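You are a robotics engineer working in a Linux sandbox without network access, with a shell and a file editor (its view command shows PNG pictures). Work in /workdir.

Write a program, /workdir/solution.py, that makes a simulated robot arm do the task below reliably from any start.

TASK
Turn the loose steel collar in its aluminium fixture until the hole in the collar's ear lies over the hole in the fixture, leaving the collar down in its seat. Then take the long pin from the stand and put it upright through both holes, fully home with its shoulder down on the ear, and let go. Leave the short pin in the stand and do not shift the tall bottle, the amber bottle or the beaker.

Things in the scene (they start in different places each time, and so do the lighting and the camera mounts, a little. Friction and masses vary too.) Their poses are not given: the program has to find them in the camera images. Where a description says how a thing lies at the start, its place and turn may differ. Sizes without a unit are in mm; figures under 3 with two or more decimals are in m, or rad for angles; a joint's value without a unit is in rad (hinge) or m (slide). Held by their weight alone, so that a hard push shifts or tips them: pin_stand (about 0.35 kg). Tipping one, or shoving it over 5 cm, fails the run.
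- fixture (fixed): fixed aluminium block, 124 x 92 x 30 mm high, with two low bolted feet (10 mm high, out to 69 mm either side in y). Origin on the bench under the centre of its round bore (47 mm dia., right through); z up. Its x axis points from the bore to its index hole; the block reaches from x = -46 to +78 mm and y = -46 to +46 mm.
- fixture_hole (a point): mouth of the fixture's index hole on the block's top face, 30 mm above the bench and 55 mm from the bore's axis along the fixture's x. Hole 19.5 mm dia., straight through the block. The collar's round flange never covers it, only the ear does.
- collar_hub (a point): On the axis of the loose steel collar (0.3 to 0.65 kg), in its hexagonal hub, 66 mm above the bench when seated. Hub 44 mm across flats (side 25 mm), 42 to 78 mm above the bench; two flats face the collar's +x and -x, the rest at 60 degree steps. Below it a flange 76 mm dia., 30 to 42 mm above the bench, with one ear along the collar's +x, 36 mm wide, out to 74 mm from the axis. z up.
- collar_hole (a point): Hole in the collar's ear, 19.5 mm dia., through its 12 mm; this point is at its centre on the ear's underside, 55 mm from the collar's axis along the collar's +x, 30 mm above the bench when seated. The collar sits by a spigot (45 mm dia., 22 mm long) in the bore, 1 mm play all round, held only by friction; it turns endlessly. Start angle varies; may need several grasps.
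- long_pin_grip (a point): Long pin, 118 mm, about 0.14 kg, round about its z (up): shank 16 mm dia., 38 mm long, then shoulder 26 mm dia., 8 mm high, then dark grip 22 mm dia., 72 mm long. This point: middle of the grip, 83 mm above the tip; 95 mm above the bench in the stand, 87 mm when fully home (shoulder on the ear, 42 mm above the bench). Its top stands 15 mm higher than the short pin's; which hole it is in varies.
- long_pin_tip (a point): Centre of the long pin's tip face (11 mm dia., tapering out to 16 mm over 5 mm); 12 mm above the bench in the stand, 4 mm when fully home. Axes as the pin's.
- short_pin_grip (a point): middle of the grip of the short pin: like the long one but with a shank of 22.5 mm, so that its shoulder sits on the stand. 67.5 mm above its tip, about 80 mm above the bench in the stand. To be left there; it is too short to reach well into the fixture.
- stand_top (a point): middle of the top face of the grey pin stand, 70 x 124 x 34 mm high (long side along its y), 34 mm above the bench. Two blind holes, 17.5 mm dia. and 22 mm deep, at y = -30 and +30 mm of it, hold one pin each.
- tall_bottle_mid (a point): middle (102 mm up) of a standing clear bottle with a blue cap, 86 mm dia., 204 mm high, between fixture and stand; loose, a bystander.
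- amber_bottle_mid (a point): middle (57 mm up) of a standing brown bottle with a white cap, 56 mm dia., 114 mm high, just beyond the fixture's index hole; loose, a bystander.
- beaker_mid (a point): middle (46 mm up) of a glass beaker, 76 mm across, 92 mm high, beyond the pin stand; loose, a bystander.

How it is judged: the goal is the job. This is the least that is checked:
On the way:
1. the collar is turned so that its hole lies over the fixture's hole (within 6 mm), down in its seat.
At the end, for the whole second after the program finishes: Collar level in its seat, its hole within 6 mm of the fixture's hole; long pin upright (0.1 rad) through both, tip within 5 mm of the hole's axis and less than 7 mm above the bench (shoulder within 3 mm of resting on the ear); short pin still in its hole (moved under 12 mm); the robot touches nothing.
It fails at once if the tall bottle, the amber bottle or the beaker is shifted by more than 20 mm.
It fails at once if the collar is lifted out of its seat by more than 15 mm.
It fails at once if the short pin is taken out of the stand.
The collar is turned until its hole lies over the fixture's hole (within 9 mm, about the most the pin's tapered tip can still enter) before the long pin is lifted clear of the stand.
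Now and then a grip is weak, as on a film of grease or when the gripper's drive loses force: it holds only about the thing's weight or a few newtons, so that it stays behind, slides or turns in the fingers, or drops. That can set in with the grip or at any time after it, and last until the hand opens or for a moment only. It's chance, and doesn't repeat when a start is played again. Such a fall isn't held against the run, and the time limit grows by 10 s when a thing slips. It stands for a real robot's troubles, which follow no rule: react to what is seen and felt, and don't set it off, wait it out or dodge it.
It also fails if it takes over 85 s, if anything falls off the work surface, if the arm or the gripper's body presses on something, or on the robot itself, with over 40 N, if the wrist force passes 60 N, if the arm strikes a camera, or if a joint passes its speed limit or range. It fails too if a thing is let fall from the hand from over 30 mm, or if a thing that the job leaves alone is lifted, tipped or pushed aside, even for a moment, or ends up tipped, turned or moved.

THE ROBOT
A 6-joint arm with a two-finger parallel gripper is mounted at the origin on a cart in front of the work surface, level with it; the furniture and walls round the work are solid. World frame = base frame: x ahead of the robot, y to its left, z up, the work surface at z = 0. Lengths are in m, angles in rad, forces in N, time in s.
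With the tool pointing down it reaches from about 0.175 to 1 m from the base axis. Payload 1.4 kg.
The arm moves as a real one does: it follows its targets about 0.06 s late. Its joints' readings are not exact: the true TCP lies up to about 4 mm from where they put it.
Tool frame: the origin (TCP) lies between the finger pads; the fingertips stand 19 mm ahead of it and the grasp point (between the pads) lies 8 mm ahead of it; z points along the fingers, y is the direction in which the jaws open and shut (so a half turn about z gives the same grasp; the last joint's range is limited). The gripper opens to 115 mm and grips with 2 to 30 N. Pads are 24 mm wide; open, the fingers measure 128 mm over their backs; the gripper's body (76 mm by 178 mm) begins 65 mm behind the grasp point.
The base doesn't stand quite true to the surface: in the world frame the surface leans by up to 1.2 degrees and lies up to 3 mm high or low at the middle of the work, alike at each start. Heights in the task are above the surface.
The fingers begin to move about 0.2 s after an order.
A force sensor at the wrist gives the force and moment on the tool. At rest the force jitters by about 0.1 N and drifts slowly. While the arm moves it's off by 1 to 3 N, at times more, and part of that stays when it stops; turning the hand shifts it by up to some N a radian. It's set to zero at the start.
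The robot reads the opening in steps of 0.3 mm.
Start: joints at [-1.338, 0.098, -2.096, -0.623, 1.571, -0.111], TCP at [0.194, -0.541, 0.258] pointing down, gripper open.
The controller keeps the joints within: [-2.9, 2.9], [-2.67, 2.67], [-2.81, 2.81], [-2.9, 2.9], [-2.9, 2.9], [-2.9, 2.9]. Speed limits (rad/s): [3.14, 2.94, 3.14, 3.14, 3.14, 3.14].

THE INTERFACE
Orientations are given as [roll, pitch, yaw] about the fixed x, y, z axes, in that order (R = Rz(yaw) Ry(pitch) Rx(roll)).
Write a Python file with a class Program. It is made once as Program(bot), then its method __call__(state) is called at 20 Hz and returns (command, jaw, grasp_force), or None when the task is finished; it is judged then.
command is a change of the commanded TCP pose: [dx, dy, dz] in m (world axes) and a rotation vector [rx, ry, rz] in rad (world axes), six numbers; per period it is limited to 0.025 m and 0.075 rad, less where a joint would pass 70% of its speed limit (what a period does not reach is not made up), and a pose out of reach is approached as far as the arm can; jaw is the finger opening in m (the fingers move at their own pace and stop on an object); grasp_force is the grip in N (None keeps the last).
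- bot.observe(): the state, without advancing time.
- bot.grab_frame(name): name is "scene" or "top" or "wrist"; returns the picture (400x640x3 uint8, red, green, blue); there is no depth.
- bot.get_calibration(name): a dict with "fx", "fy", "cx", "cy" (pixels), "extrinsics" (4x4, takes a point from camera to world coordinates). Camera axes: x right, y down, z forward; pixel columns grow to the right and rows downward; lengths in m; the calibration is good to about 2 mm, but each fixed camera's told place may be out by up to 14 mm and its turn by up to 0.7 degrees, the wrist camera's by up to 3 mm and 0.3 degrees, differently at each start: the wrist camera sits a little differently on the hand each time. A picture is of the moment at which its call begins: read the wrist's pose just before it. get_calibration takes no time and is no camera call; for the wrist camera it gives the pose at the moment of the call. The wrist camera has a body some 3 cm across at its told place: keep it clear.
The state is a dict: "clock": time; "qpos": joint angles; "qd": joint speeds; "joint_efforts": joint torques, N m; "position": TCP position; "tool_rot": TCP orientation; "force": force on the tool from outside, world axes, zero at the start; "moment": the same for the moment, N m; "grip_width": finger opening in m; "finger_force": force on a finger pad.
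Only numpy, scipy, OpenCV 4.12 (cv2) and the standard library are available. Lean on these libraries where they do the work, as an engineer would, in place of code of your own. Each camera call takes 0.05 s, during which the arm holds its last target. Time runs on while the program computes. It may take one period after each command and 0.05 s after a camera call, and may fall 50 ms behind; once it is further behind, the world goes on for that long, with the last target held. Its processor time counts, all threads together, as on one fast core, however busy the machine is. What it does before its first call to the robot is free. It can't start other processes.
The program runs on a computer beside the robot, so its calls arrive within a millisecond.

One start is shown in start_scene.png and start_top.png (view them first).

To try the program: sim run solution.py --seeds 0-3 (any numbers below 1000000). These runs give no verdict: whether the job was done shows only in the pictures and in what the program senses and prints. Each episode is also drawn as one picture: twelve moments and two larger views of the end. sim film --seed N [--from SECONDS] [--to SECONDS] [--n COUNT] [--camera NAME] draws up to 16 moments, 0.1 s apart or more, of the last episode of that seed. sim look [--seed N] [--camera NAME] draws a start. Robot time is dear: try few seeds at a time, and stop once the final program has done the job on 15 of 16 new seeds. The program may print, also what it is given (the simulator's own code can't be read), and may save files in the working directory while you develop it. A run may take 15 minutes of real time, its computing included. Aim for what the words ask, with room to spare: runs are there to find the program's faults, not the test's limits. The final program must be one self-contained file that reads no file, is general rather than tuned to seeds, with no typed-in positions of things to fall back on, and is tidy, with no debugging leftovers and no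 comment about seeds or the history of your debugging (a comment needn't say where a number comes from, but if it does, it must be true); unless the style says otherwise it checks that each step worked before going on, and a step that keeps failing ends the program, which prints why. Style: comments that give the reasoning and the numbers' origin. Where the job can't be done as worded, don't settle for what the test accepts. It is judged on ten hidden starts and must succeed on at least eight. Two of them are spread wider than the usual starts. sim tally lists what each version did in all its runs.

```bash
cd /workdir; ls -la; sim --help; nproc; python3 -c "import cv2,scipy,numpy;print(cv2.__version__,scipy.__version__,numpy.__version__)"
```

View /workdir/start_scene.png

View /workdir/start_top.png

```text
total 656
drwxr-xr-x  3 agent agent   4096 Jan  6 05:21 .
drwxr-xr-x 23 root  root    4096 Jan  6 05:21 ..
drwxr-xr-x  2 agent agent   4096 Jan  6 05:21 pics
-rw-r--r--  1 agent agent 291056 Jan  1  1970 start_scene.png
-rw-r--r--  1 agent agent 360594 Jan  1  1970 start_top.png
usage: sim [-h] {run,look,film,tally} ...

positional arguments:
  {run,look,film,tally}

options:
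  -h, --help            show this help message and exit
4
4.12.0 1.16.1 2.3.5
```

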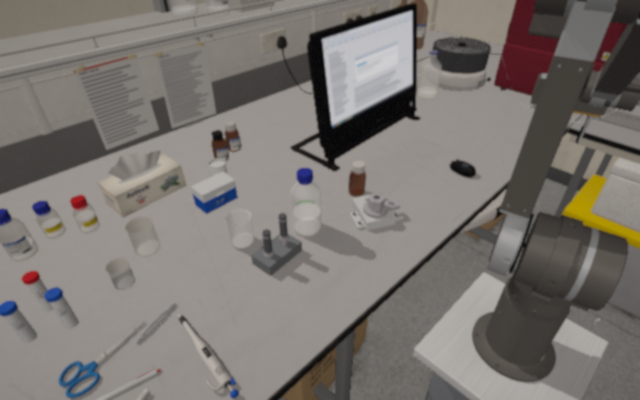

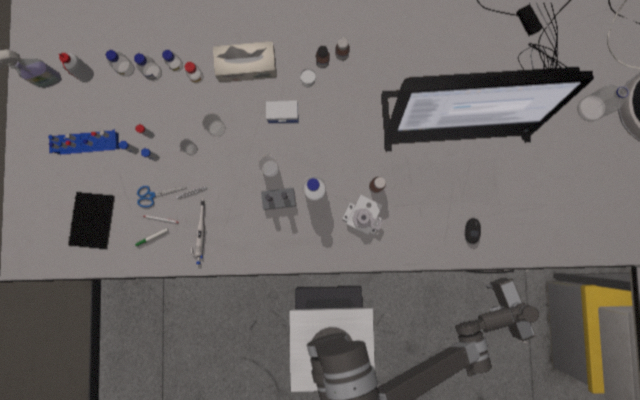

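```bash
cd /workdir; for c in run look film tally; do sim $c --help; done; ls pics; sim look --seed 1 --camera wrist; sim look --seed 1 --camera top; sim look --seed 2
```

```text
usage: sim run [-h] [--seeds SEEDS] [--film] program

positional arguments:
  program

options:
  -h, --help     show this help message and exit
  --seeds SEEDS
  --film
usage: sim look [-h] [--seed SEED] [--camera CAMERA]

options:
  -h, --help       show this help message and exit
  --seed SEED
  --camera CAMERA
usage: sim film [-h] [--seed SEED] [--from START] [--to STOP] [--n N]
                [--camera CAMERA]

options:
  -h, --help       show this help message and exit
  --seed SEED
  --from START
  --to STOP
  --n N
  --camera CAMERA
usage: sim tally [-h] [program]

positional arguments:
  program

options:
  -h, --help  show this help message and exit
picture: /workdir/pics/look_1.png
picture: /workdir/pics/look_2.png
picture: /workdir/pics/look_3.png
```

View /workdir/pics/look_1.png

View /workdir/pics/look_2.png

View /workdir/pics/look_3.png

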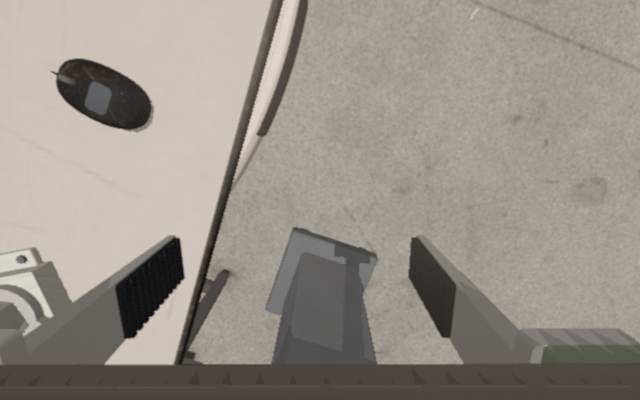

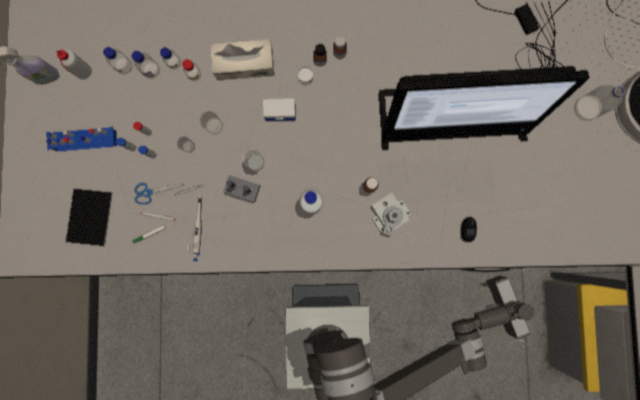

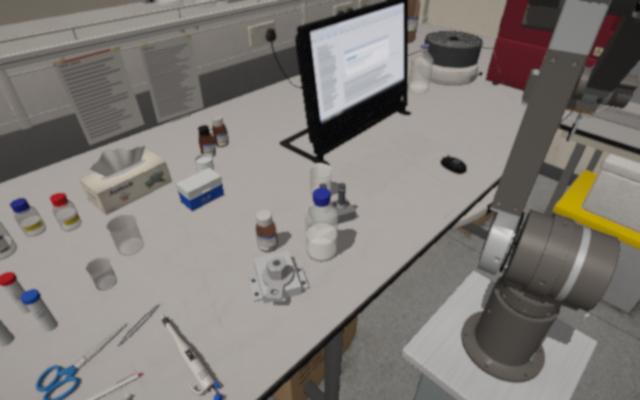

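```bash
cd /workdir; mkdir -p dev; cat > dev/p0.py <<'E'
import numpy as np, cv2
np.set_printoptions(precision=4,suppress=True)
class Program:
    def __init__(s,bot):
        s.bot=bot
        print(bot.observe())
        for n in ('scene','top','wrist'): print(n,bot.get_calibration(n))
    def __call__(s,st): return None
E
sim run dev/p0.py --seeds 0; for i in $(seq 2 25); do sim look --seed $i --camera top; done; ls pics
```

```text
seed 0: ran (1.3 s)
  peaks (forces smoothed over 0.04 s; joint_speed as a share of its limit): {'wrist_N': 0.02, 'joint_speed': 0.0}
  printed:
    {'clock': 0.0, 'qpos': array([-1.3384,  0.0986, -2.0957, -0.6224,  1.5708, -0.1115]), 'qd': array([ 0.0018, -0.0011, -0.0037, -0.0014, -0.0032, -0.0002]), 'joint_efforts': array([  0.2546, -18.1382,  15.0473,  -2.2762,   0.0006,   0.0066]), 'position': array([ 0.1938, -0.5413,  0.2571]), 'tool_rot': array([-3.1415,  0.0011, -1.227 ]), 'force': array([0., 0., 0.]), 'moment': array([-0.    , -0.0006,  0.0004]), 'finger_force': 0.0, 'grip_width': 0.11520399999999999}
    scene {'fx': 399.6384194093804, 'fy': 399.6384194093804, 'cx': 320.688525951364, 'cy': 201.1396931406963, 'extrinsics': array([[-0.7414, -0.4096,  0.5316, -0.0532],
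           [-0.671 ,  0.4611, -0.5806,  0.6391],
           [-0.0073, -0.7872, -0.6167,  0.7666],
           [ 0.    ,  0.    ,  0.    ,  1.    ]])}
    top {'fx': 460.13593016753646, 'fy': 460.13593016753646, 'cx': 324.5295973706383, 'cy': 201.07286956574833, 'extrinsics': array([[-0.003 , -0.995 ,  0.0999,  0.4076],
           [-0.9998,  0.001 , -0.0198,  0.0619],
           [ 0.0196, -0.0999, -0.9948,  1.787 ],
           [ 0.    ,  0.    ,  0.    ,  1.    ]])}
    wrist {'fx': 317.09366693708455, 'fy': 317.09366693708455, 'cx': 320.7537430453887, 'cy': 199.64383226487593, 'extrinsics': array([[-0.9415, -0.3261, -0.0853,  0.2055],
           [-0.3371,  0.9107,  0.2387, -0.6089],
           [-0.0001,  0.2535, -0.9673,  0.3882],
           [ 0.    ,  0.    ,  0.    ,  1.    ]])}
1 run
picture: /workdir/pics/look_4.png
picture: /workdir/pics/look_5.png
picture: /workdir/pics/look_6.png
picture: /workdir/pics/look_7.png
picture: /workdir/pics/look_8.png
picture: /workdir/pics/look_9.png
picture: /workdir/pics/look_10.png
picture: /workdir/pics/look_11.png
picture: /workdir/pics/look_12.png
picture: /workdir/pics/look_13.png
picture: /workdir/pics/look_14.png
picture: /workdir/pics/look_15.png
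picture: /workdir/pics/look_16.png
picture: /workdir/pics/look_17.png
picture: /workdir/pics/look_18.png
picture: /workdir/pics/look_19.png
picture: /workdir/pics/look_20.png
picture: /workdir/pics/look_21.png
picture: /workdir/pics/look_22.png
picture: /workdir/pics/look_23.png
picture: /workdir/pics/look_24.png
picture: /workdir/pics/look_25.png
picture: /workdir/pics/look_26.png
picture: /workdir/pics/look_27.png
look_1.png
look_10.png
look_11.png
look_12.png
look_13.png
look_14.png
look_15.png
look_16.png
look_17.png
look_18.png
look_19.png
look_2.png
look_20.png
look_21.png
look_22.png
look_23.png
look_24.png
look_25.png
look_26.png
look_27.png
look_3.png
look_4.png
look_5.png
look_6.png
look_7.png
look_8.png
look_9.png
```

```bash
cd /workdir; cat > dev/m.py <<'E'
import cv2,numpy as np
ims=[cv2.resize(cv2.imread(f'pics/look_{i}.png')[110:280,200:460],None,fx=1.8,fy=1.8,interpolation=cv2.INTER_CUBIC) for i in range(4,28)]
cv2.imwrite('dev/m.png',np.vstack([np.hstack(ims[i:i+4]) for i in range(0,24,4)]))
E
python3 dev/m.py
```

View /workdir/dev/m.png

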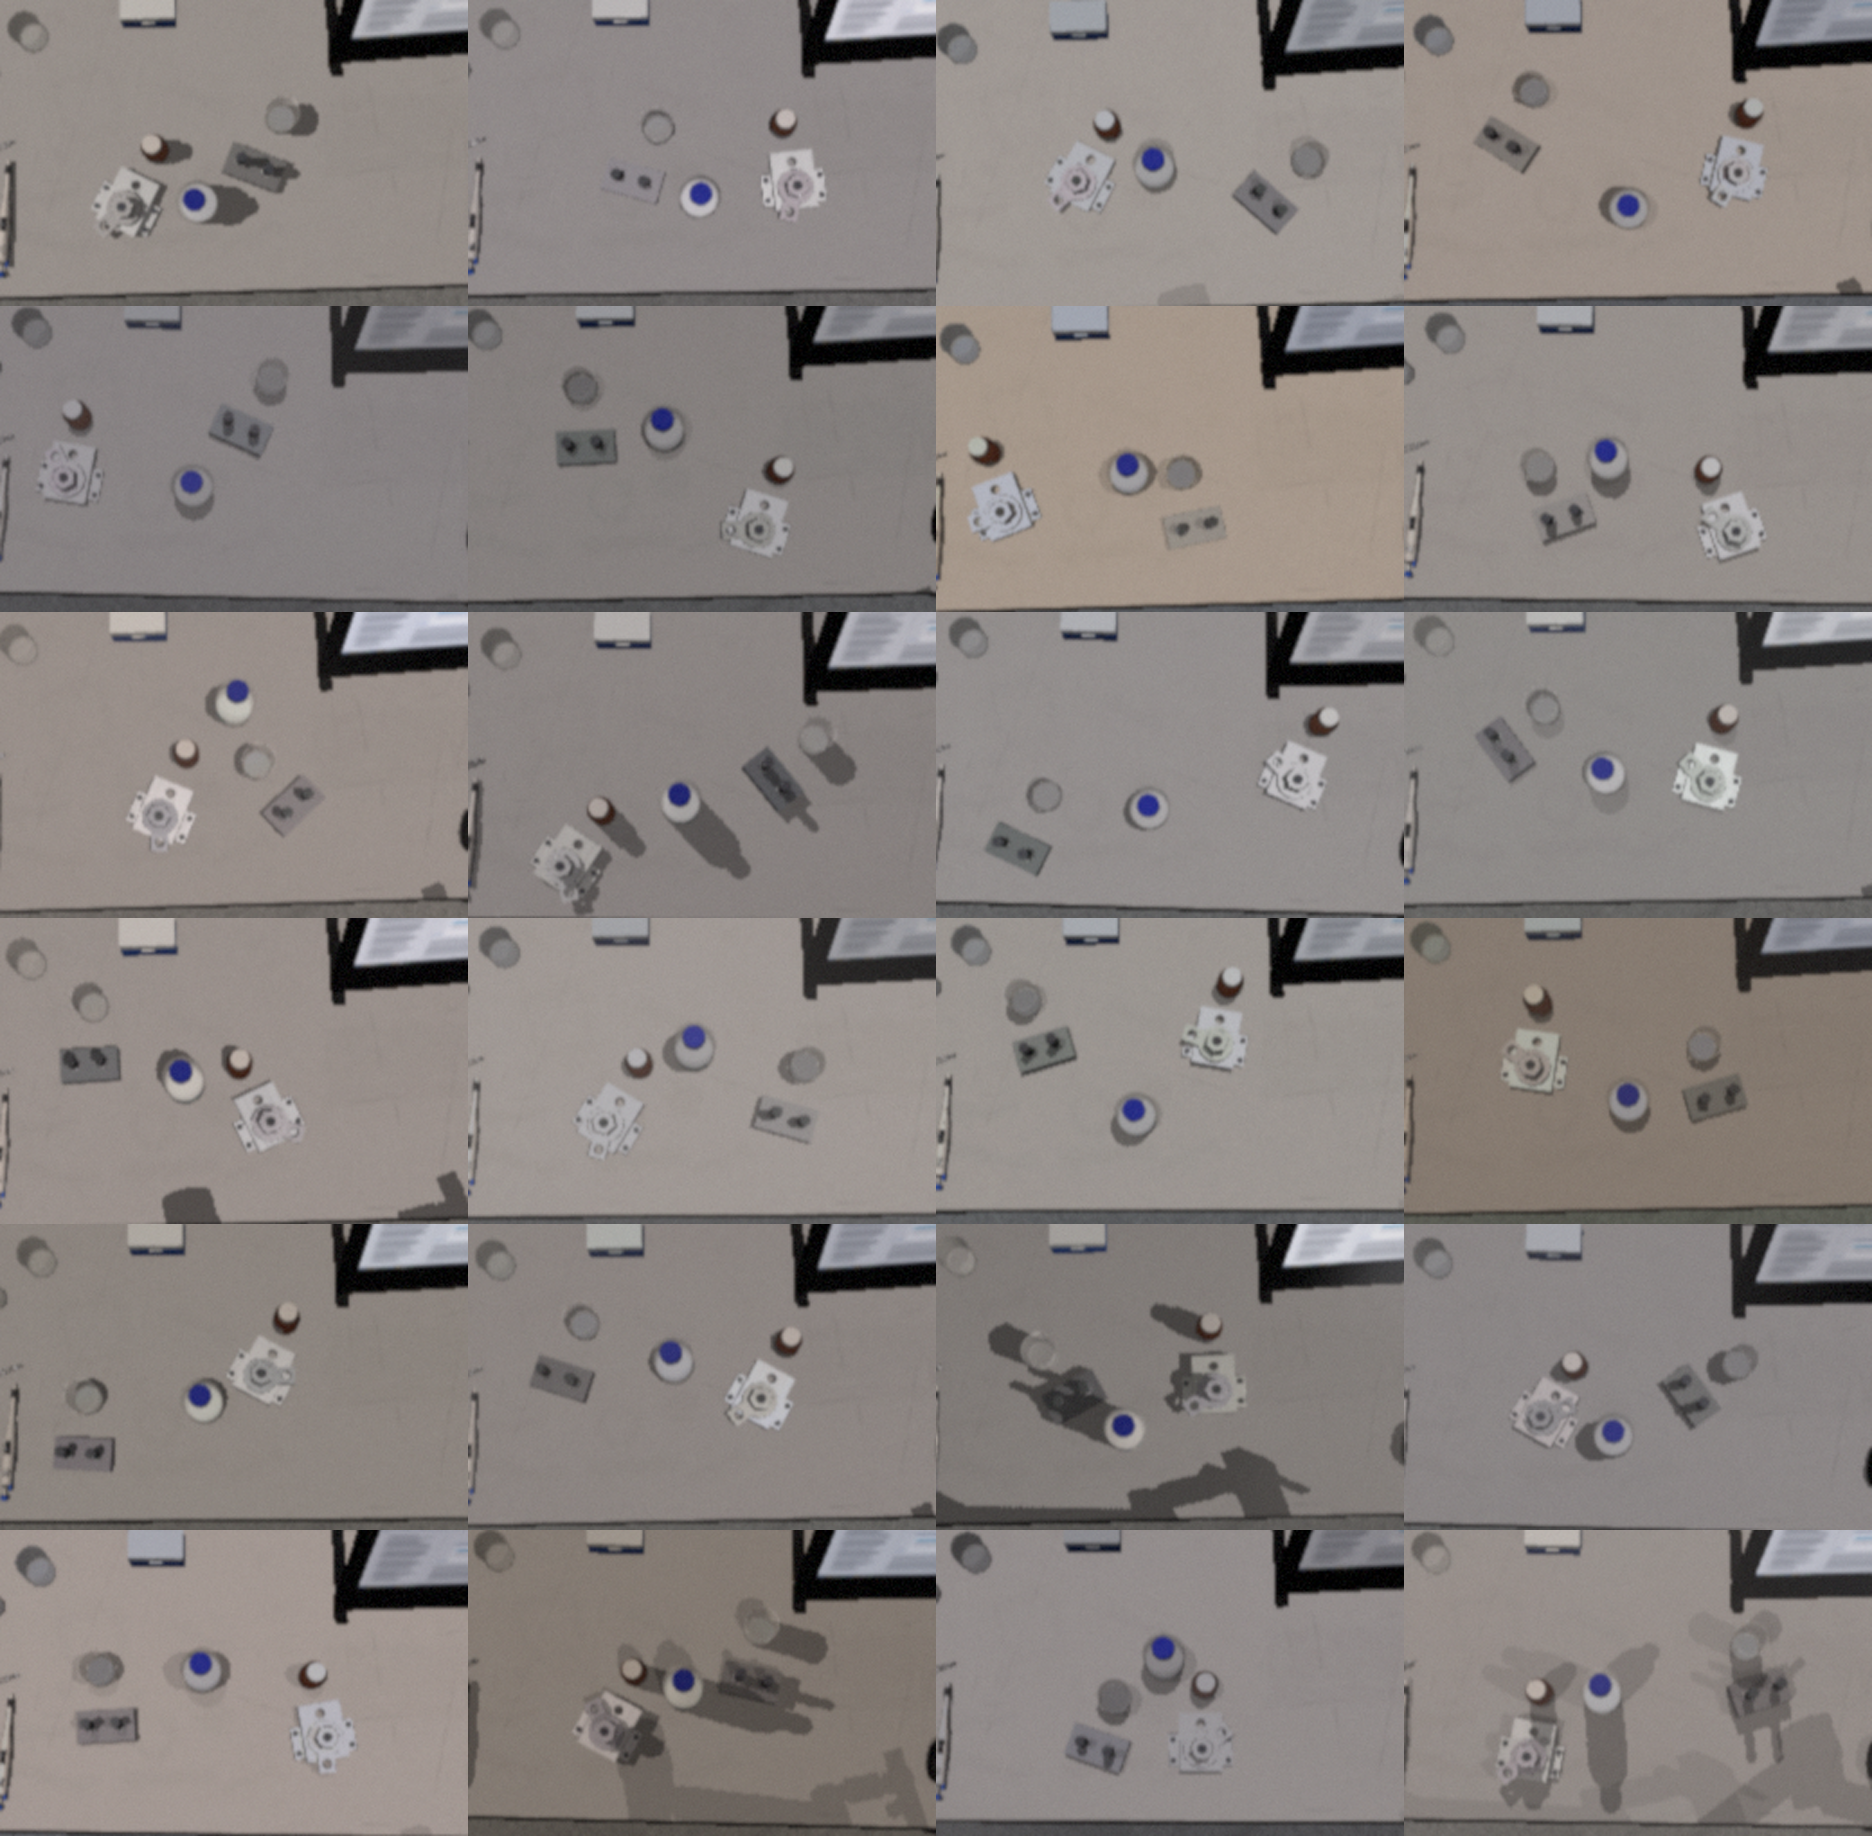

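```bash
cd /workdir; mkdir -p data; cat > dev/p1.py <<'E'
import numpy as np, cv2, pickle, time
from scipy.spatial.transform import Rotation as Rot
np.set_printoptions(precision=4,suppress=True,linewidth=200)
def down(y): return Rot.from_euler('xyz',[np.pi,0,y])
class Program:
    def __init__(s,bot):
        s.bot=bot; s.st=bot.observe(); s.p=s.st['position'].copy(); s.R=Rot.from_euler('xyz',s.st['tool_rot']); s.jaw=.115
        s.shots=[]; s.log=[]; s.g=s.run()
    def __call__(s,st):
        s.st=st; s.log.append((st,s.p.copy(),s.R.as_rotvec())); return next(s.g,None)
    def shot(s,n='wrist'):
        st=s.bot.observe(); c=s.bot.get_calibration(n); s.shots.append((n,st,c,s.bot.grab_frame(n)))
    def move(s,p,R,settle=6):
        p=np.array(p); p0,R0=s.p.copy(),s.R; rv=(R*R0.inv()).as_rotvec()
        n=int(max(np.linalg.norm(p-p0)/.35*1.6,np.linalg.norm(rv)/1.3*1.6,.5)/.05)+1
        for i in range(1,n+1):
            u=.5-.5*np.cos(np.pi*i/n); q=p0+u*(p-p0); Q=Rot.from_rotvec(u*rv)*R0
            c=np.r_[q-s.p,(Q*s.R.inv()).as_rotvec()]; s.p,s.R=q,Q
            yield c,s.jaw,20
        for i in range(settle): yield np.zeros(6),s.jaw,20
        print(round(s.st['clock'],2),s.st['position']-s.p,(Rot.from_euler('xyz',s.st['tool_rot'])*s.R.inv()).as_rotvec(),s.st['qpos'],s.st['force'])
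    def run(s):
        s.shot('top'); s.shot('scene'); s.shot()
        for y in (-.22,0,.22):
            yield from s.move([.48,y,.40],down(0)); s.shot()
        s.shot('top'); s.shot('scene')
        for y in (.25,-.2):
          for yaw in (0,1.2):
            yield from s.move([.5,y,.26],down(yaw)); s.shot()
        s.jaw=0.022
        yield from s.move([.5,-.2,.26],down(0),20); s.shot(); s.shot('scene')
        pickle.dump((s.shots,s.log),open(f'data/a_{time.time():.0f}.pk','wb'))
E
sim run dev/p1.py --seeds 20; cat > dev/show.py <<'E'
import pickle,sys,cv2,numpy as np
sh=pickle.load(open(sys.argv[1],'rb'))[0]
ims=[s[3][:,:,::-1] for s in sh]
while len(ims)%3: ims.append(ims[0]*0)
cv2.imwrite('dev/m.png',np.vstack([np.hstack(ims[i:i+3]) for i in range(0,len(ims),3)]))
E
python3 dev/show.py data/a_*
```

View /workdir/dev/m.png

```text
seed 20: ran (16.6 s)
  peaks (forces smoothed over 0.04 s; joint_speed as a share of its limit): {'wrist_N': 1.31, 'joint_speed': 0.4}
  printed:
    2.55 [-0.      0.0001  0.0005] [-0.0001 -0.0011  0.0003] [-0.5512 -0.1715 -1.997  -0.2558  1.5713 -0.5515] [-0.6776 -0.6329  0.0694]
    3.95 [-0.0004 -0.0003  0.0003] [ 0.     -0.001  -0.0005] [-0.1343 -0.2937 -2.0913 -0.2277  1.5709 -0.1338] [-0.6233 -0.7895  0.2532]
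    5.35 [ 0.0001 -0.0004  0.0007] [-0.0001 -0.0014 -0.0006] [ 0.3079 -0.1717 -1.9968 -0.2556  1.5702  0.3085] [-0.6208 -0.7558  0.0871]
    6.5 [ 0.0006 -0.0003  0.0032] [ 0.0016 -0.006  -0.0007] [ 0.3484  0.0538 -2.131  -0.6202  1.5703  0.3491] [-0.4779 -0.6073  0.1472]
    8.35 [0.0003 0.0002 0.0012] [ 0.0015 -0.0023  0.0004] [ 0.3489  0.0573 -2.131  -0.6202  1.5715 -0.8514] [-0.2104 -1.2686  0.0751]
    10.8 [-0.0001 -0.0002  0.0004] [ 0.0001 -0.001  -0.0003] [-0.5     0.0116 -2.1802 -0.6218  1.5713 -0.4997] [-0.6033 -0.4889 -0.0534]
    12.65 [0.0001 0.     0.0006] [ 0.0008 -0.0008  0.0002] [-0.4998  0.0116 -2.1794 -0.6206  1.5718 -1.7   ] [-0.3307 -1.287  -0.1158]
    15.2 [ 0.     -0.0001  0.0005] [-0.0002 -0.0013 -0.    ] [-0.4998  0.0116 -2.1799 -0.6219  1.5713 -0.4998] [-0.5297 -0.3676  0.0878]
seed 20 drawn, picture: /workdir/pics/film_2_20.png
1 run
```

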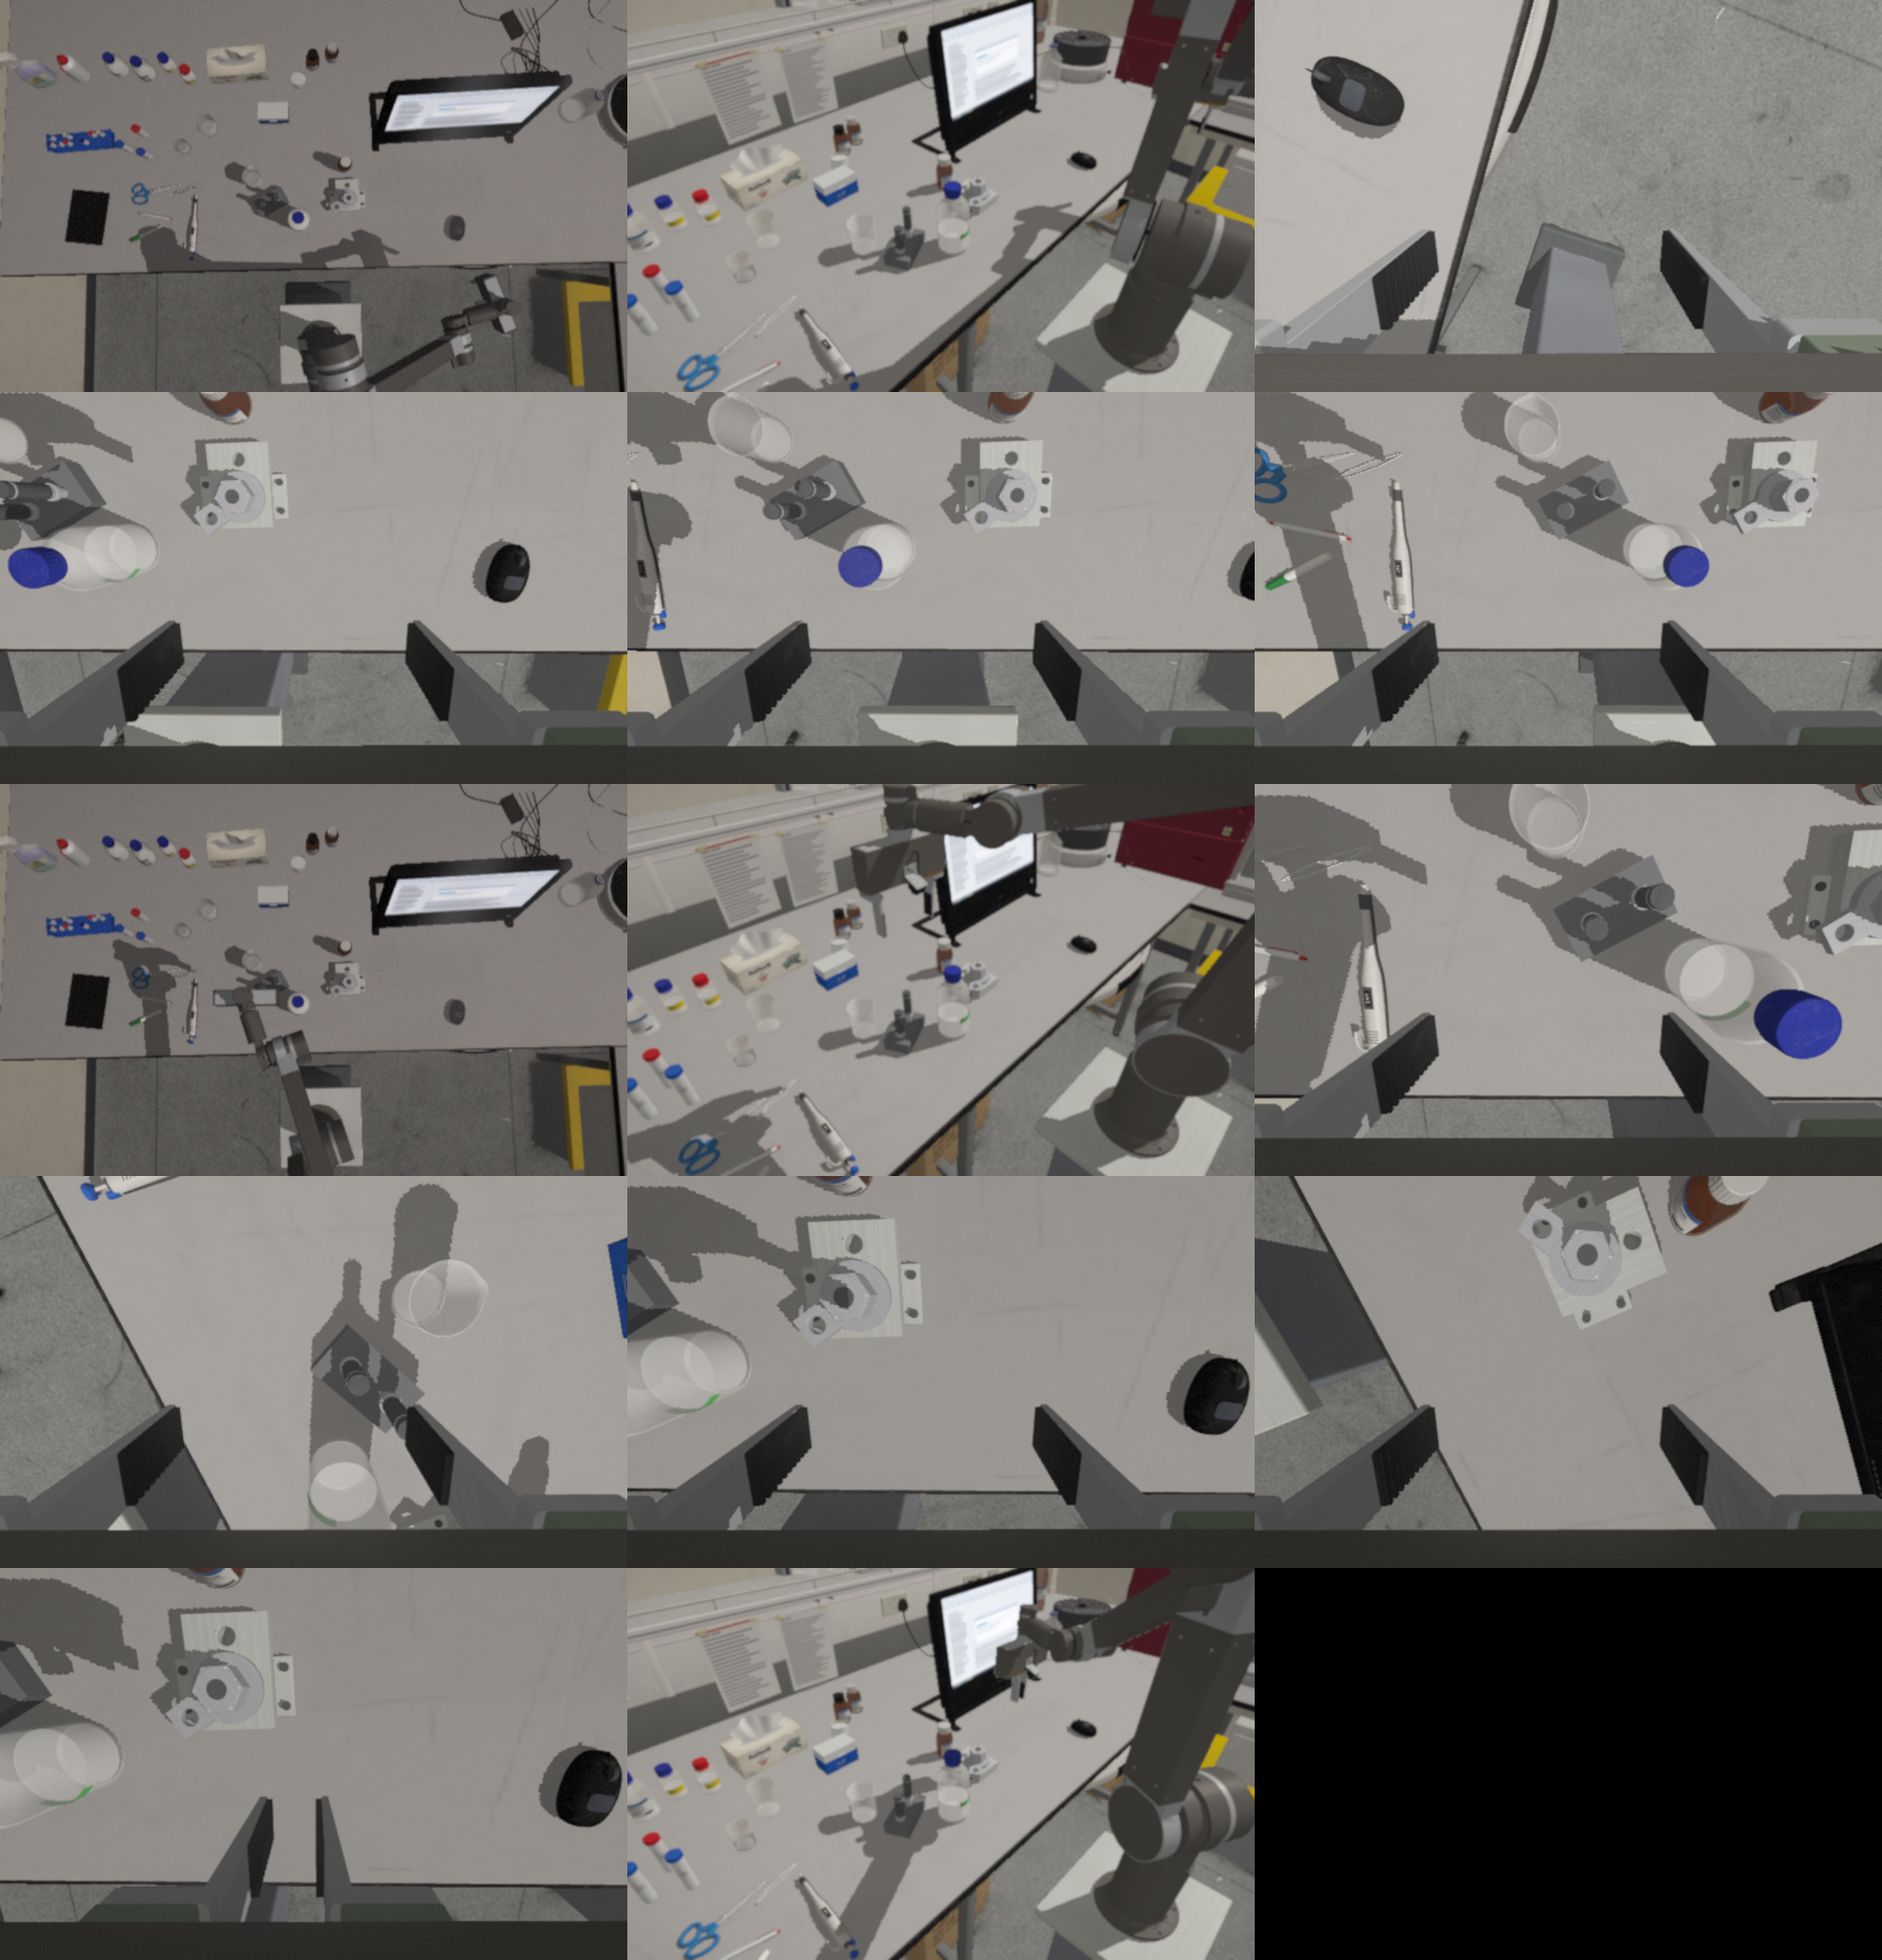

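```bash
cd /workdir; cat > dev/z.py <<'E'
import pickle,glob,cv2,numpy as np
sh=pickle.load(open(glob.glob('data/a_*')[0],'rb'))[0]
def z(i,x,y,w=200,f=4): return cv2.resize(sh[i][3][y:y+w,x:x+w,::-1],None,fx=f,fy=f,interpolation=cv2.INTER_CUBIC)
cv2.imwrite('dev/m.png',np.vstack([np.hstack([z(11,230,0),z(8,240,20)]),np.hstack([z(9,280,100),z(12,200,190)])]))
E
python3 dev/z.py
```

View /workdir/dev/m.png

View /workdir/pics/film_2_20.png

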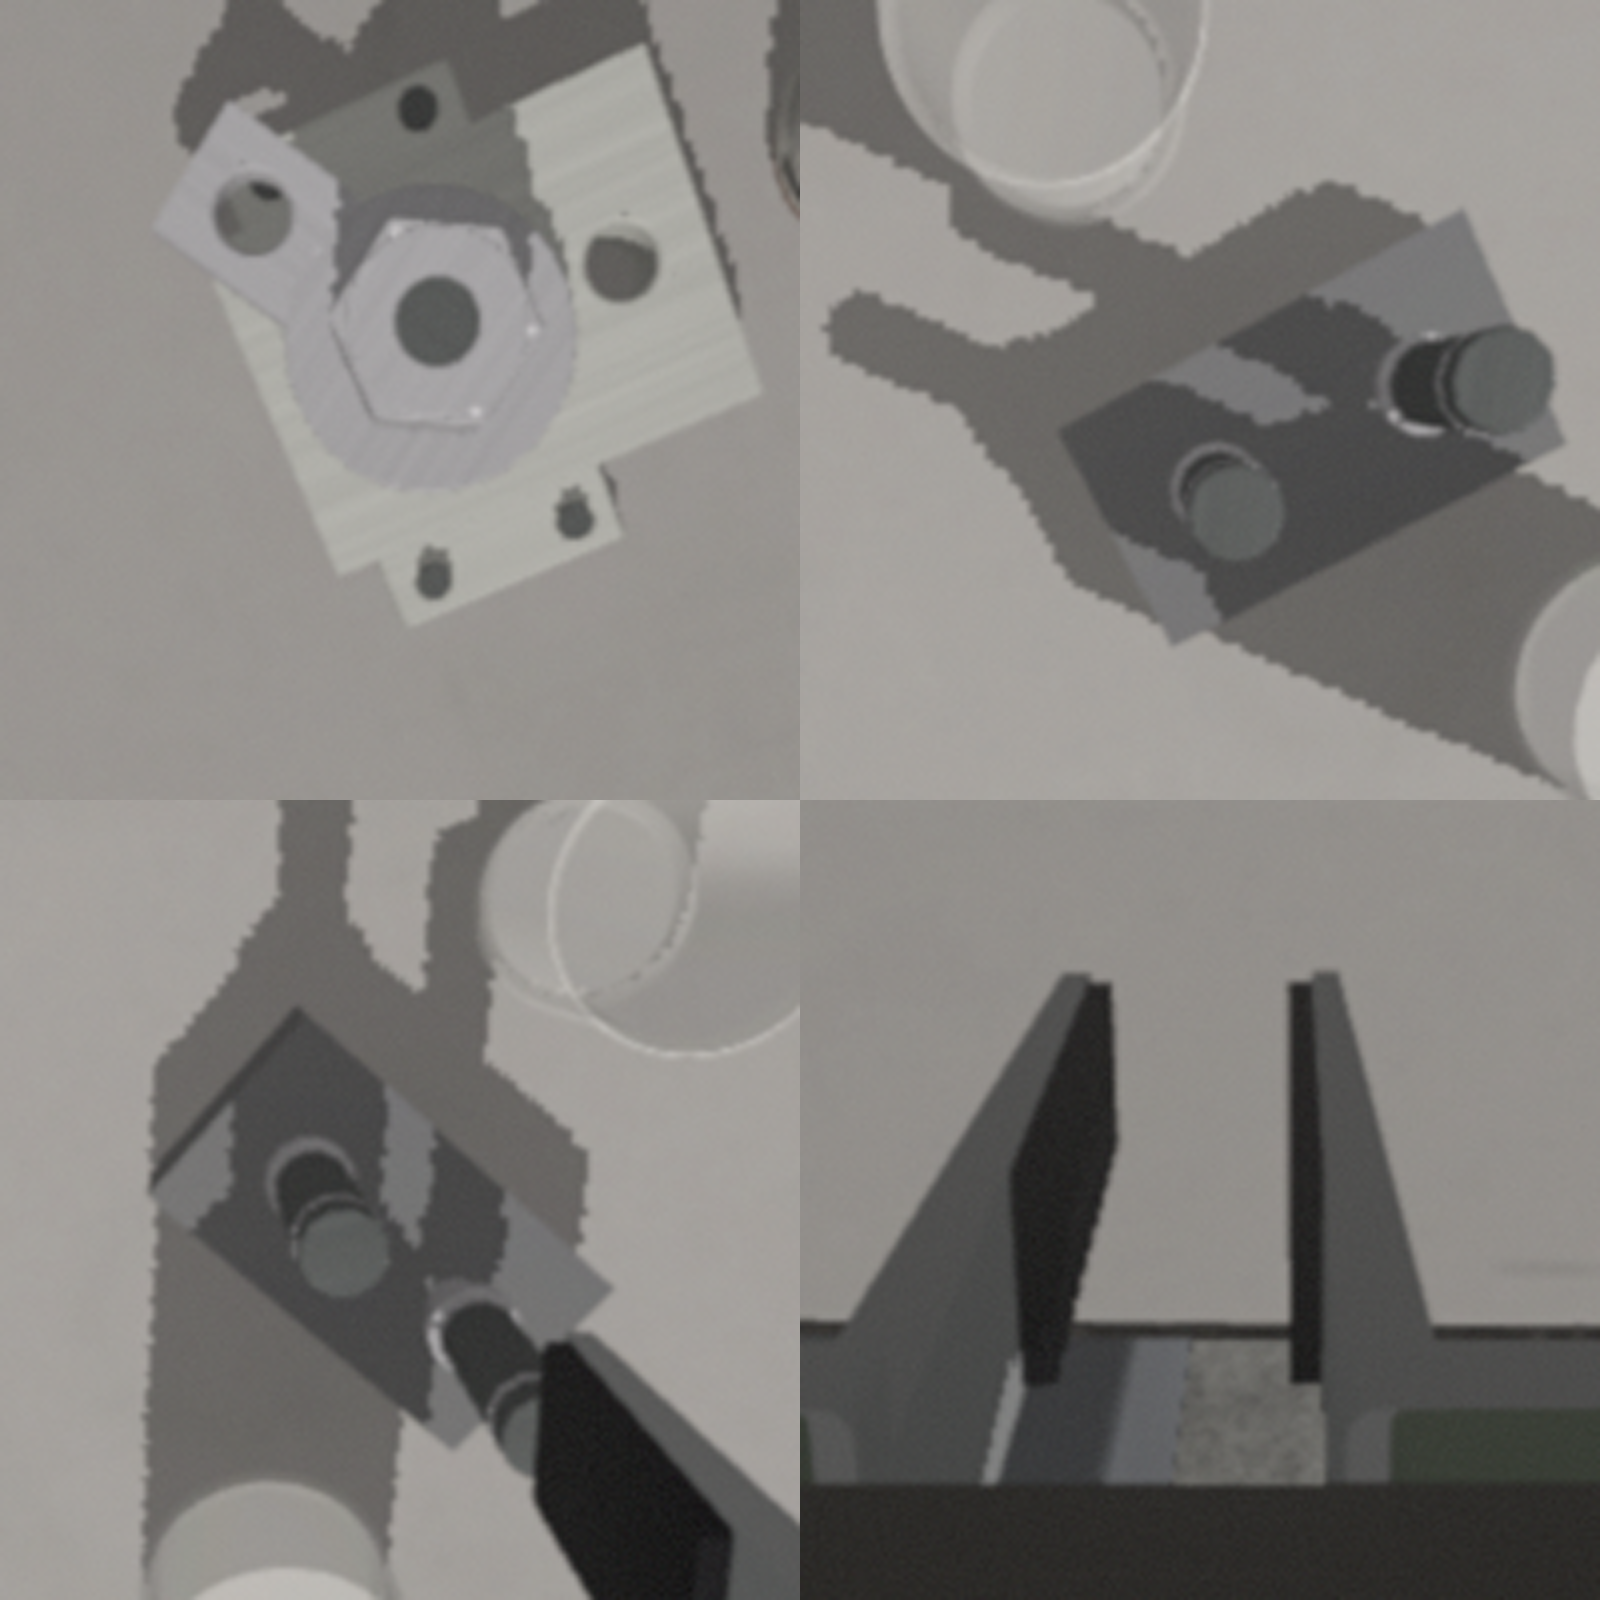

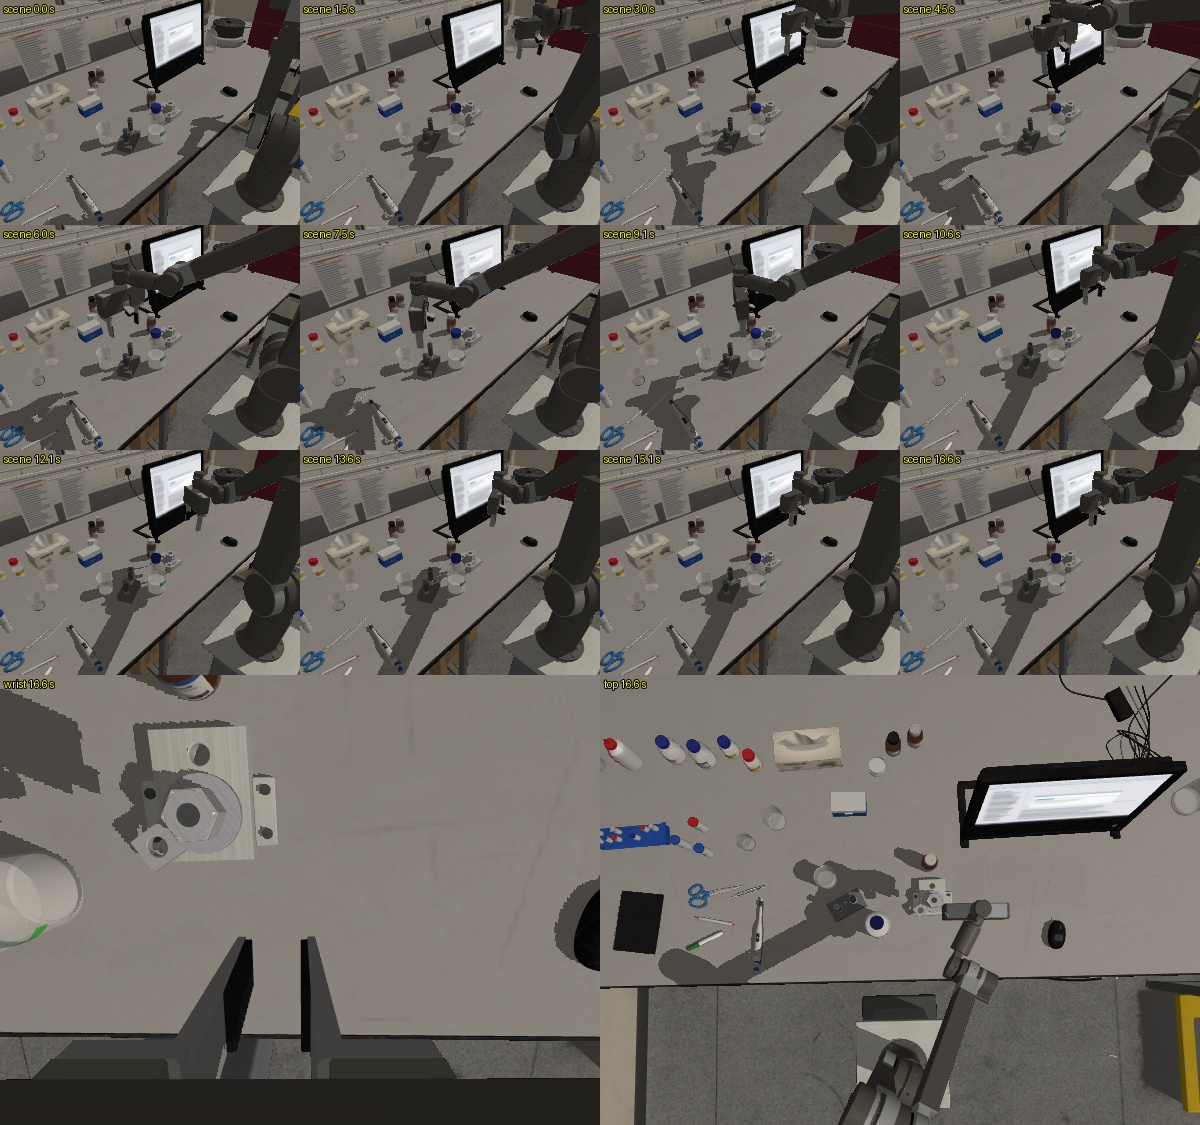

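```bash
cd /workdir; cat > dev/vis.py <<'E'
import cv2
import numpy as np
from scipy.optimize import least_squares
from scipy.spatial.transform import Rotation

MM = 1e-3


def pose(xyz=(0, 0, 0), yaw=0.0, lean=(0, 0)):
    """4x4 pose: turned by yaw about z, then leaned about the parent's x and y."""
    c, s = np.cos(yaw), np.sin(yaw)
    T = np.eye(4)
    T[:3, :3] = cv2.Rodrigues(np.array([lean[0], lean[1], 0.0]))[0] @ [[c, -s, 0], [s, c, 0], [0, 0, 1]]
    T[:3, 3] = xyz
    return T


def pose6(v):
    return pose(v[:3], v[3], v[4:6])


def apply(T, points):
    return np.asarray(points) @ T[:3, :3].T + T[:3, 3]


def wrap(angle):
    return (angle + np.pi) % (2 * np.pi) - np.pi


def polygon(radius, sides, phase=0.0):
    a = phase + 2 * np.pi * np.arange(sides) / sides
    return radius * np.c_[np.cos(a), np.sin(a)]


def rectangle(x0, x1, y0, y1):
    return np.array([[x0, y0], [x1, y0], [x1, y1], [x0, y1]], float)


class Shape:
    """A part as the camera sees it: edges to match and convex solids that hide edges. Built in mm."""

    SPACING = 3.0

    def __init__(self):
        self.points, self.tangents = np.zeros((0, 3)), np.zeros((0, 3))
        self.rods, self.solids = [], []

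    def _add(self, xy, direction, z):
        self.points = np.r_[self.points, np.c_[xy, np.full(len(xy), z)] * MM]
        self.tangents = np.r_[self.tangents, np.c_[direction, np.zeros(len(xy))]]

    def outline(self, corners, z, closed=True):
        corners = np.asarray(corners, float)
        for a, b in list(zip(corners, np.roll(corners, -1, 0)))[:None if closed else -1]:
            length = np.linalg.norm(b - a)
            u = np.arange(self.SPACING, length - 1, self.SPACING)[:, None] / length
            self._add(a + u * (b - a), np.tile((b - a) / length, (len(u), 1)), z)
        return self

    def circle(self, radius, z, centre=(0, 0)):
        unit = polygon(1, max(int(2 * np.pi * radius / self.SPACING), round(3 * min(radius, 10))))
        self._add(centre + radius * unit, unit[:, ::-1] * [-1, 1], z)
        return self

    def prism(self, corners, z0, z1):
        """Solid over an anticlockwise polygon, shrunk a little so that it does not hide its own edges."""
        normals = (np.roll(corners, -1, 0) - corners)[:, ::-1] * [1, -1]
        normals /= np.linalg.norm(normals, axis=1)[:, None]
        faces = np.r_[np.c_[normals, np.zeros(len(normals))], [[0, 0, 1], [0, 0, -1]]]
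        offsets = np.r_[(normals * corners).sum(1), z1, -z0] - 0.2
        self.solids.append((faces, offsets * MM))
        return self

    def rod(self, radius, z0, z1):
        """Cylinder about z; its two side edges depend on where it is seen from."""
        self.rods.append((radius, z0, z1))
        return self.prism(polygon(radius, 16), z0, z1)

    def edges(self, eye):
        points, tangents = [self.points], [self.tangents]
        for radius, z0, z1 in self.rods:
            z = np.arange(z0 + 2, z1 - 1, self.SPACING)
            spread = np.arccos(min(radius * MM / np.hypot(*eye[:2]), 1.0))
            for a in np.arctan2(eye[1], eye[0]) + np.array([-spread, spread]):
                points.append(np.c_[np.tile(polygon(radius, 1, a), (len(z), 1)), z] * MM)
                tangents.append(np.tile([0, 0, 1.0], (len(z), 1)))
        return np.vstack(points), np.vstack(tangents)

    def hides(self, points, eye):
        """Which sight lines from the points to the eye pass through a solid."""
        hidden = np.zeros(len(points), bool)
        for faces, offsets in self.solids:
            rate = (eye - points) @ faces.T + 1e-12
            t = (offsets - points @ faces.T) / rate
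            hidden |= np.where(rate < 0, t, 0).max(1).clip(0) < np.where(rate > 0, t, 1).min(1)
        return hidden


def pin_shape(shank):
    """Origin at the tip. The shank tapers over its first 5 mm."""
    shape = Shape().rod(8, 5, shank).rod(13, shank, shank + 8).rod(11, shank + 8, shank + 80)
    return shape.circle(11, shank + 80).circle(13, shank + 8)


BLOCK = rectangle(-46, 78, -46, 46)
HEXAGON = polygon(22 / np.cos(np.pi / 6), 6, np.pi / 6)
FIXTURE = Shape().outline(BLOCK, 30).circle(9.75, 30, (55, 0)).prism(BLOCK, 0, 30)
COLLAR = (Shape().circle(38, 42).circle(9.75, 42, (55, 0)).circle(10, 78).outline(HEXAGON, 77.5)
          .outline([(34, -18), (74, -18), (74, 18), (34, 18)], 42, closed=False)
          .prism(polygon(38, 20), 30, 42).prism(rectangle(0, 74, -18, 18), 30, 42.5).prism(HEXAGON, 42, 77.5))
STAND = Shape().outline(rectangle(-35, 35, -62, 62), 34).prism(rectangle(-35, 35, -62, 62), 0, 34)
LONG_PIN, SHORT_PIN = pin_shape(38), pin_shape(22.5)
E
cat > dev/t1.py <<'E'
import pickle,glob,cv2,numpy as np
from scipy.spatial.transform import Rotation as R
np.set_printoptions(precision=5,suppress=True,linewidth=200)
sh,log=pickle.load(open(glob.glob('data/a_*')[0],'rb'))
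for n,st,c,im in sh:
    if n!='wrist': continue
    T=np.eye(4);T[:3,:3]=R.from_euler('xyz',st['tool_rot']).as_matrix();T[:3,3]=st['position']
    M=np.linalg.inv(T)@c['extrinsics'];print(M[:3,3],R.from_matrix(M[:3,:3]).as_rotvec(),st['grip_width'])
# finger geometry
n,st,c,im=sh[12]
def ray(u,v,axis,val):
    d=M[:3,:3]@[(u-c['cx'])/c['fx'],(v-c['cy'])/c['fy'],1]; t=(val-M[axis,3])/d[axis]; return (M[:3,3]+t*d)*1e3
for u,v in[(1110,983),(1290,983),(1012,1170),(1116,1140),(1022,1385),(1060,1385),(850,1322),(1432,1322),(1062,973),(1340,973),(1340,1484)]:
    uu,vv=200+(u-800)/4-.375,190+(v-800)/4-.375
    print(u,v,ray(uu,vv,0,.012),ray(uu,vv,0,-.012),ray(uu,vv,2,-.057))
for st,p,r in log[60:100:2]: print(st['clock'],st['position']-p,st['force'],st['moment'])
print([round(l[0]['grip_width'],4) for l in log[-55:]])
E
python3 dev/t1.py
```

```text
[ 0.06743  0.01173 -0.13127] [-0.20031 -0.20018  1.56149] 0.11520399999999999
[ 0.06743  0.01175 -0.13123] [-0.20034 -0.20029  1.5615 ] 0.11485699999999999
[ 0.06744  0.01175 -0.1312 ] [-0.20034 -0.20032  1.5615 ] 0.11485699999999999
[ 0.06745  0.01175 -0.13124] [-0.2003  -0.20031  1.56152] 0.11485699999999999
[ 0.06746  0.01175 -0.13127] [-0.20026 -0.20026  1.5615 ] 0.11485699999999999
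[ 0.06743  0.01175 -0.13124] [-0.20031 -0.20026  1.56154] 0.11485699999999999
[ 0.06744  0.01175 -0.13121] [-0.20031 -0.20032  1.56148] 0.11485699999999999
[ 0.06743  0.01176 -0.13126] [-0.20035 -0.20024  1.56148] 0.11485699999999999
[ 0.06745  0.01174 -0.1312 ] [-0.20033 -0.20033  1.56145] 0.021861
1110 983 [12.      -9.36431 12.85719] [-12.      -18.49904  75.21404] [ 38.88674   0.86915 -57.     ]
1290 983 [12.      12.40418 12.85967] [-12.       12.69193  75.2176 ] [ 38.88723  12.08181 -57.     ]
1012 1170 [ 12.      -11.88946 -32.00327] [-12.      -22.1172   10.93575] [ 25.97147  -5.93544 -57.     ]
1116 1140 [ 12.       -3.56638 -26.59692] [-12.      -10.19148  18.68224] [ 28.115    0.8821 -57.    ]
1022 1385 [ 12.       -5.43415 -59.90611] [-12.      -12.86772 -29.04482] [  9.74     -6.13415 -57.     ]
1060 1385 [ 12.       -2.94798 -59.90596] [-12.      -9.3054 -29.0446] [  9.74012  -3.5466  -57.     ]
850 1322 [ 12.      -18.8907  -53.25965] [-12.      -32.14893 -19.52144] [ 14.66073 -17.42084 -57.     ]
1432 1322 [ 12.       22.13877 -53.25701] [-12.       26.64014 -19.51765] [ 14.66252  21.6394  -57.     ]
1062 973 [ 12.      -15.74931  16.27431] [-12.      -27.64779  80.11027] [ 39.54848  -2.09161 -57.     ]
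1340 973 [12.      18.59576 16.27831] [-12.       21.56353  80.11601] [ 39.54923  15.1891  -57.     ]
1340 1484 [ 12.       15.00289 -68.61488] [-12.       16.41549 -41.52318] [  1.71061  15.6085  -57.     ]
3.2 [-0.00057 -0.01808  0.00043] [-0.5273  -0.53185 -0.11505] [ 0.00512 -0.00027 -0.01318]
3.3 [-0.00069 -0.01617  0.00064] [-0.0387  -0.59976  0.39396] [ 0.0228   0.00658 -0.0051 ]
3.4 [-0.00069 -0.01282  0.0008 ] [-0.61792 -0.656    0.34335] [ 0.04004 -0.00292  0.00257]
3.5 [-0.00061 -0.00825  0.00074] [-0.84004 -0.59874 -0.10157] [ 0.05148  0.0079  -0.00502]
3.6 [-0.0005  -0.00299  0.00066] [-0.03974  0.20318  0.05263] [ 0.05875 -0.00349 -0.00799]
3.7 [-0.00048  0.00114  0.00066] [-0.47336 -0.11297  0.20363] [0.04275 0.00093 0.00283]
3.8 [-0.00048  0.00061  0.00062] [-0.44824 -0.6839   0.21892] [ 0.0046  -0.0001  -0.00331]
3.9 [-0.00043 -0.00011  0.00036] [-0.77139 -0.78104  0.10472] [-0.00404  0.00467 -0.01415]
4.05 [-0.0002  -0.00162  0.00027] [-0.56505 -0.71817  0.07632] [-0.00703  0.01312 -0.0097 ]
4.15 [-0.00005 -0.00789  0.00036] [-0.39975 -1.94839 -0.17979] [-0.05558  0.00421 -0.00332]
4.25 [-0.00006 -0.01279  0.00041] [-0.16508 -1.60961  0.15793] [-0.03959 -0.00499 -0.01071]
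4.35 [-0.00031 -0.01619  0.00036] [-0.23707 -0.45074 -0.64744] [-0.04098 -0.0026   0.0004 ]
4.45 [-0.00048 -0.01834  0.00049] [ 0.02546 -0.98204 -0.11591] [-0.01992  0.00848 -0.00667]
4.55 [-0.00057 -0.0189   0.00064] [-0.09269  1.15126  0.90557] [-0.00662  0.00192  0.00833]
4.65 [-0.00061 -0.01778  0.00064] [-0.46827  0.43756 -0.09388] [ 0.01397 -0.00426 -0.00512]
4.75 [-0.00057 -0.01505  0.00051] [-0.50693 -0.04526  0.33301] [ 0.03387 -0.00906 -0.00213]
4.85 [-0.00044 -0.01102  0.00023] [-0.51746 -0.1195   0.06407] [ 0.04852 -0.00097  0.00273]
4.95 [-0.00028 -0.00598 -0.00005] [-0.79625  0.32142  0.07913] [ 0.0536   0.00034 -0.00799]
5.05 [-0.00005 -0.00069 -0.00024] [-0.49145  0.04258  0.30052] [ 0.05605  0.00073 -0.01058]
5.15 [ 0.00004  0.00064 -0.00018] [-0.33467 -0.45577  0.04804] [ 0.01761 -0.00204 -0.00743]
[0.1149, 0.1149, 0.1149, 0.1149, 0.1149, 0.1149, 0.1149, 0.1149, 0.1149, 0.1114, 0.1051, 0.0979, 0.0899, 0.0822, 0.0743, 0.0663, 0.0583, 0.0503, 0.0423, 0.0344, 0.0271, 0.0236, 0.0226, 0.0222, 0.0222, 0.0219, 0.0219, 0.0219, 0.0219, 0.0219, 0.0219, 0.0219, 0.0219, 0.0219, 0.0219, 0.0219, 0.0219, 0.0219, 0.0219, 0.0219, 0.0219, 0.0219, 0.0219, 0.0219, 0.0219, 0.0219, 0.0219, 0.0219, 0.0219, 0.0219, 0.0219, 0.0219, 0.0219, 0.0219, 0.0219]
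```

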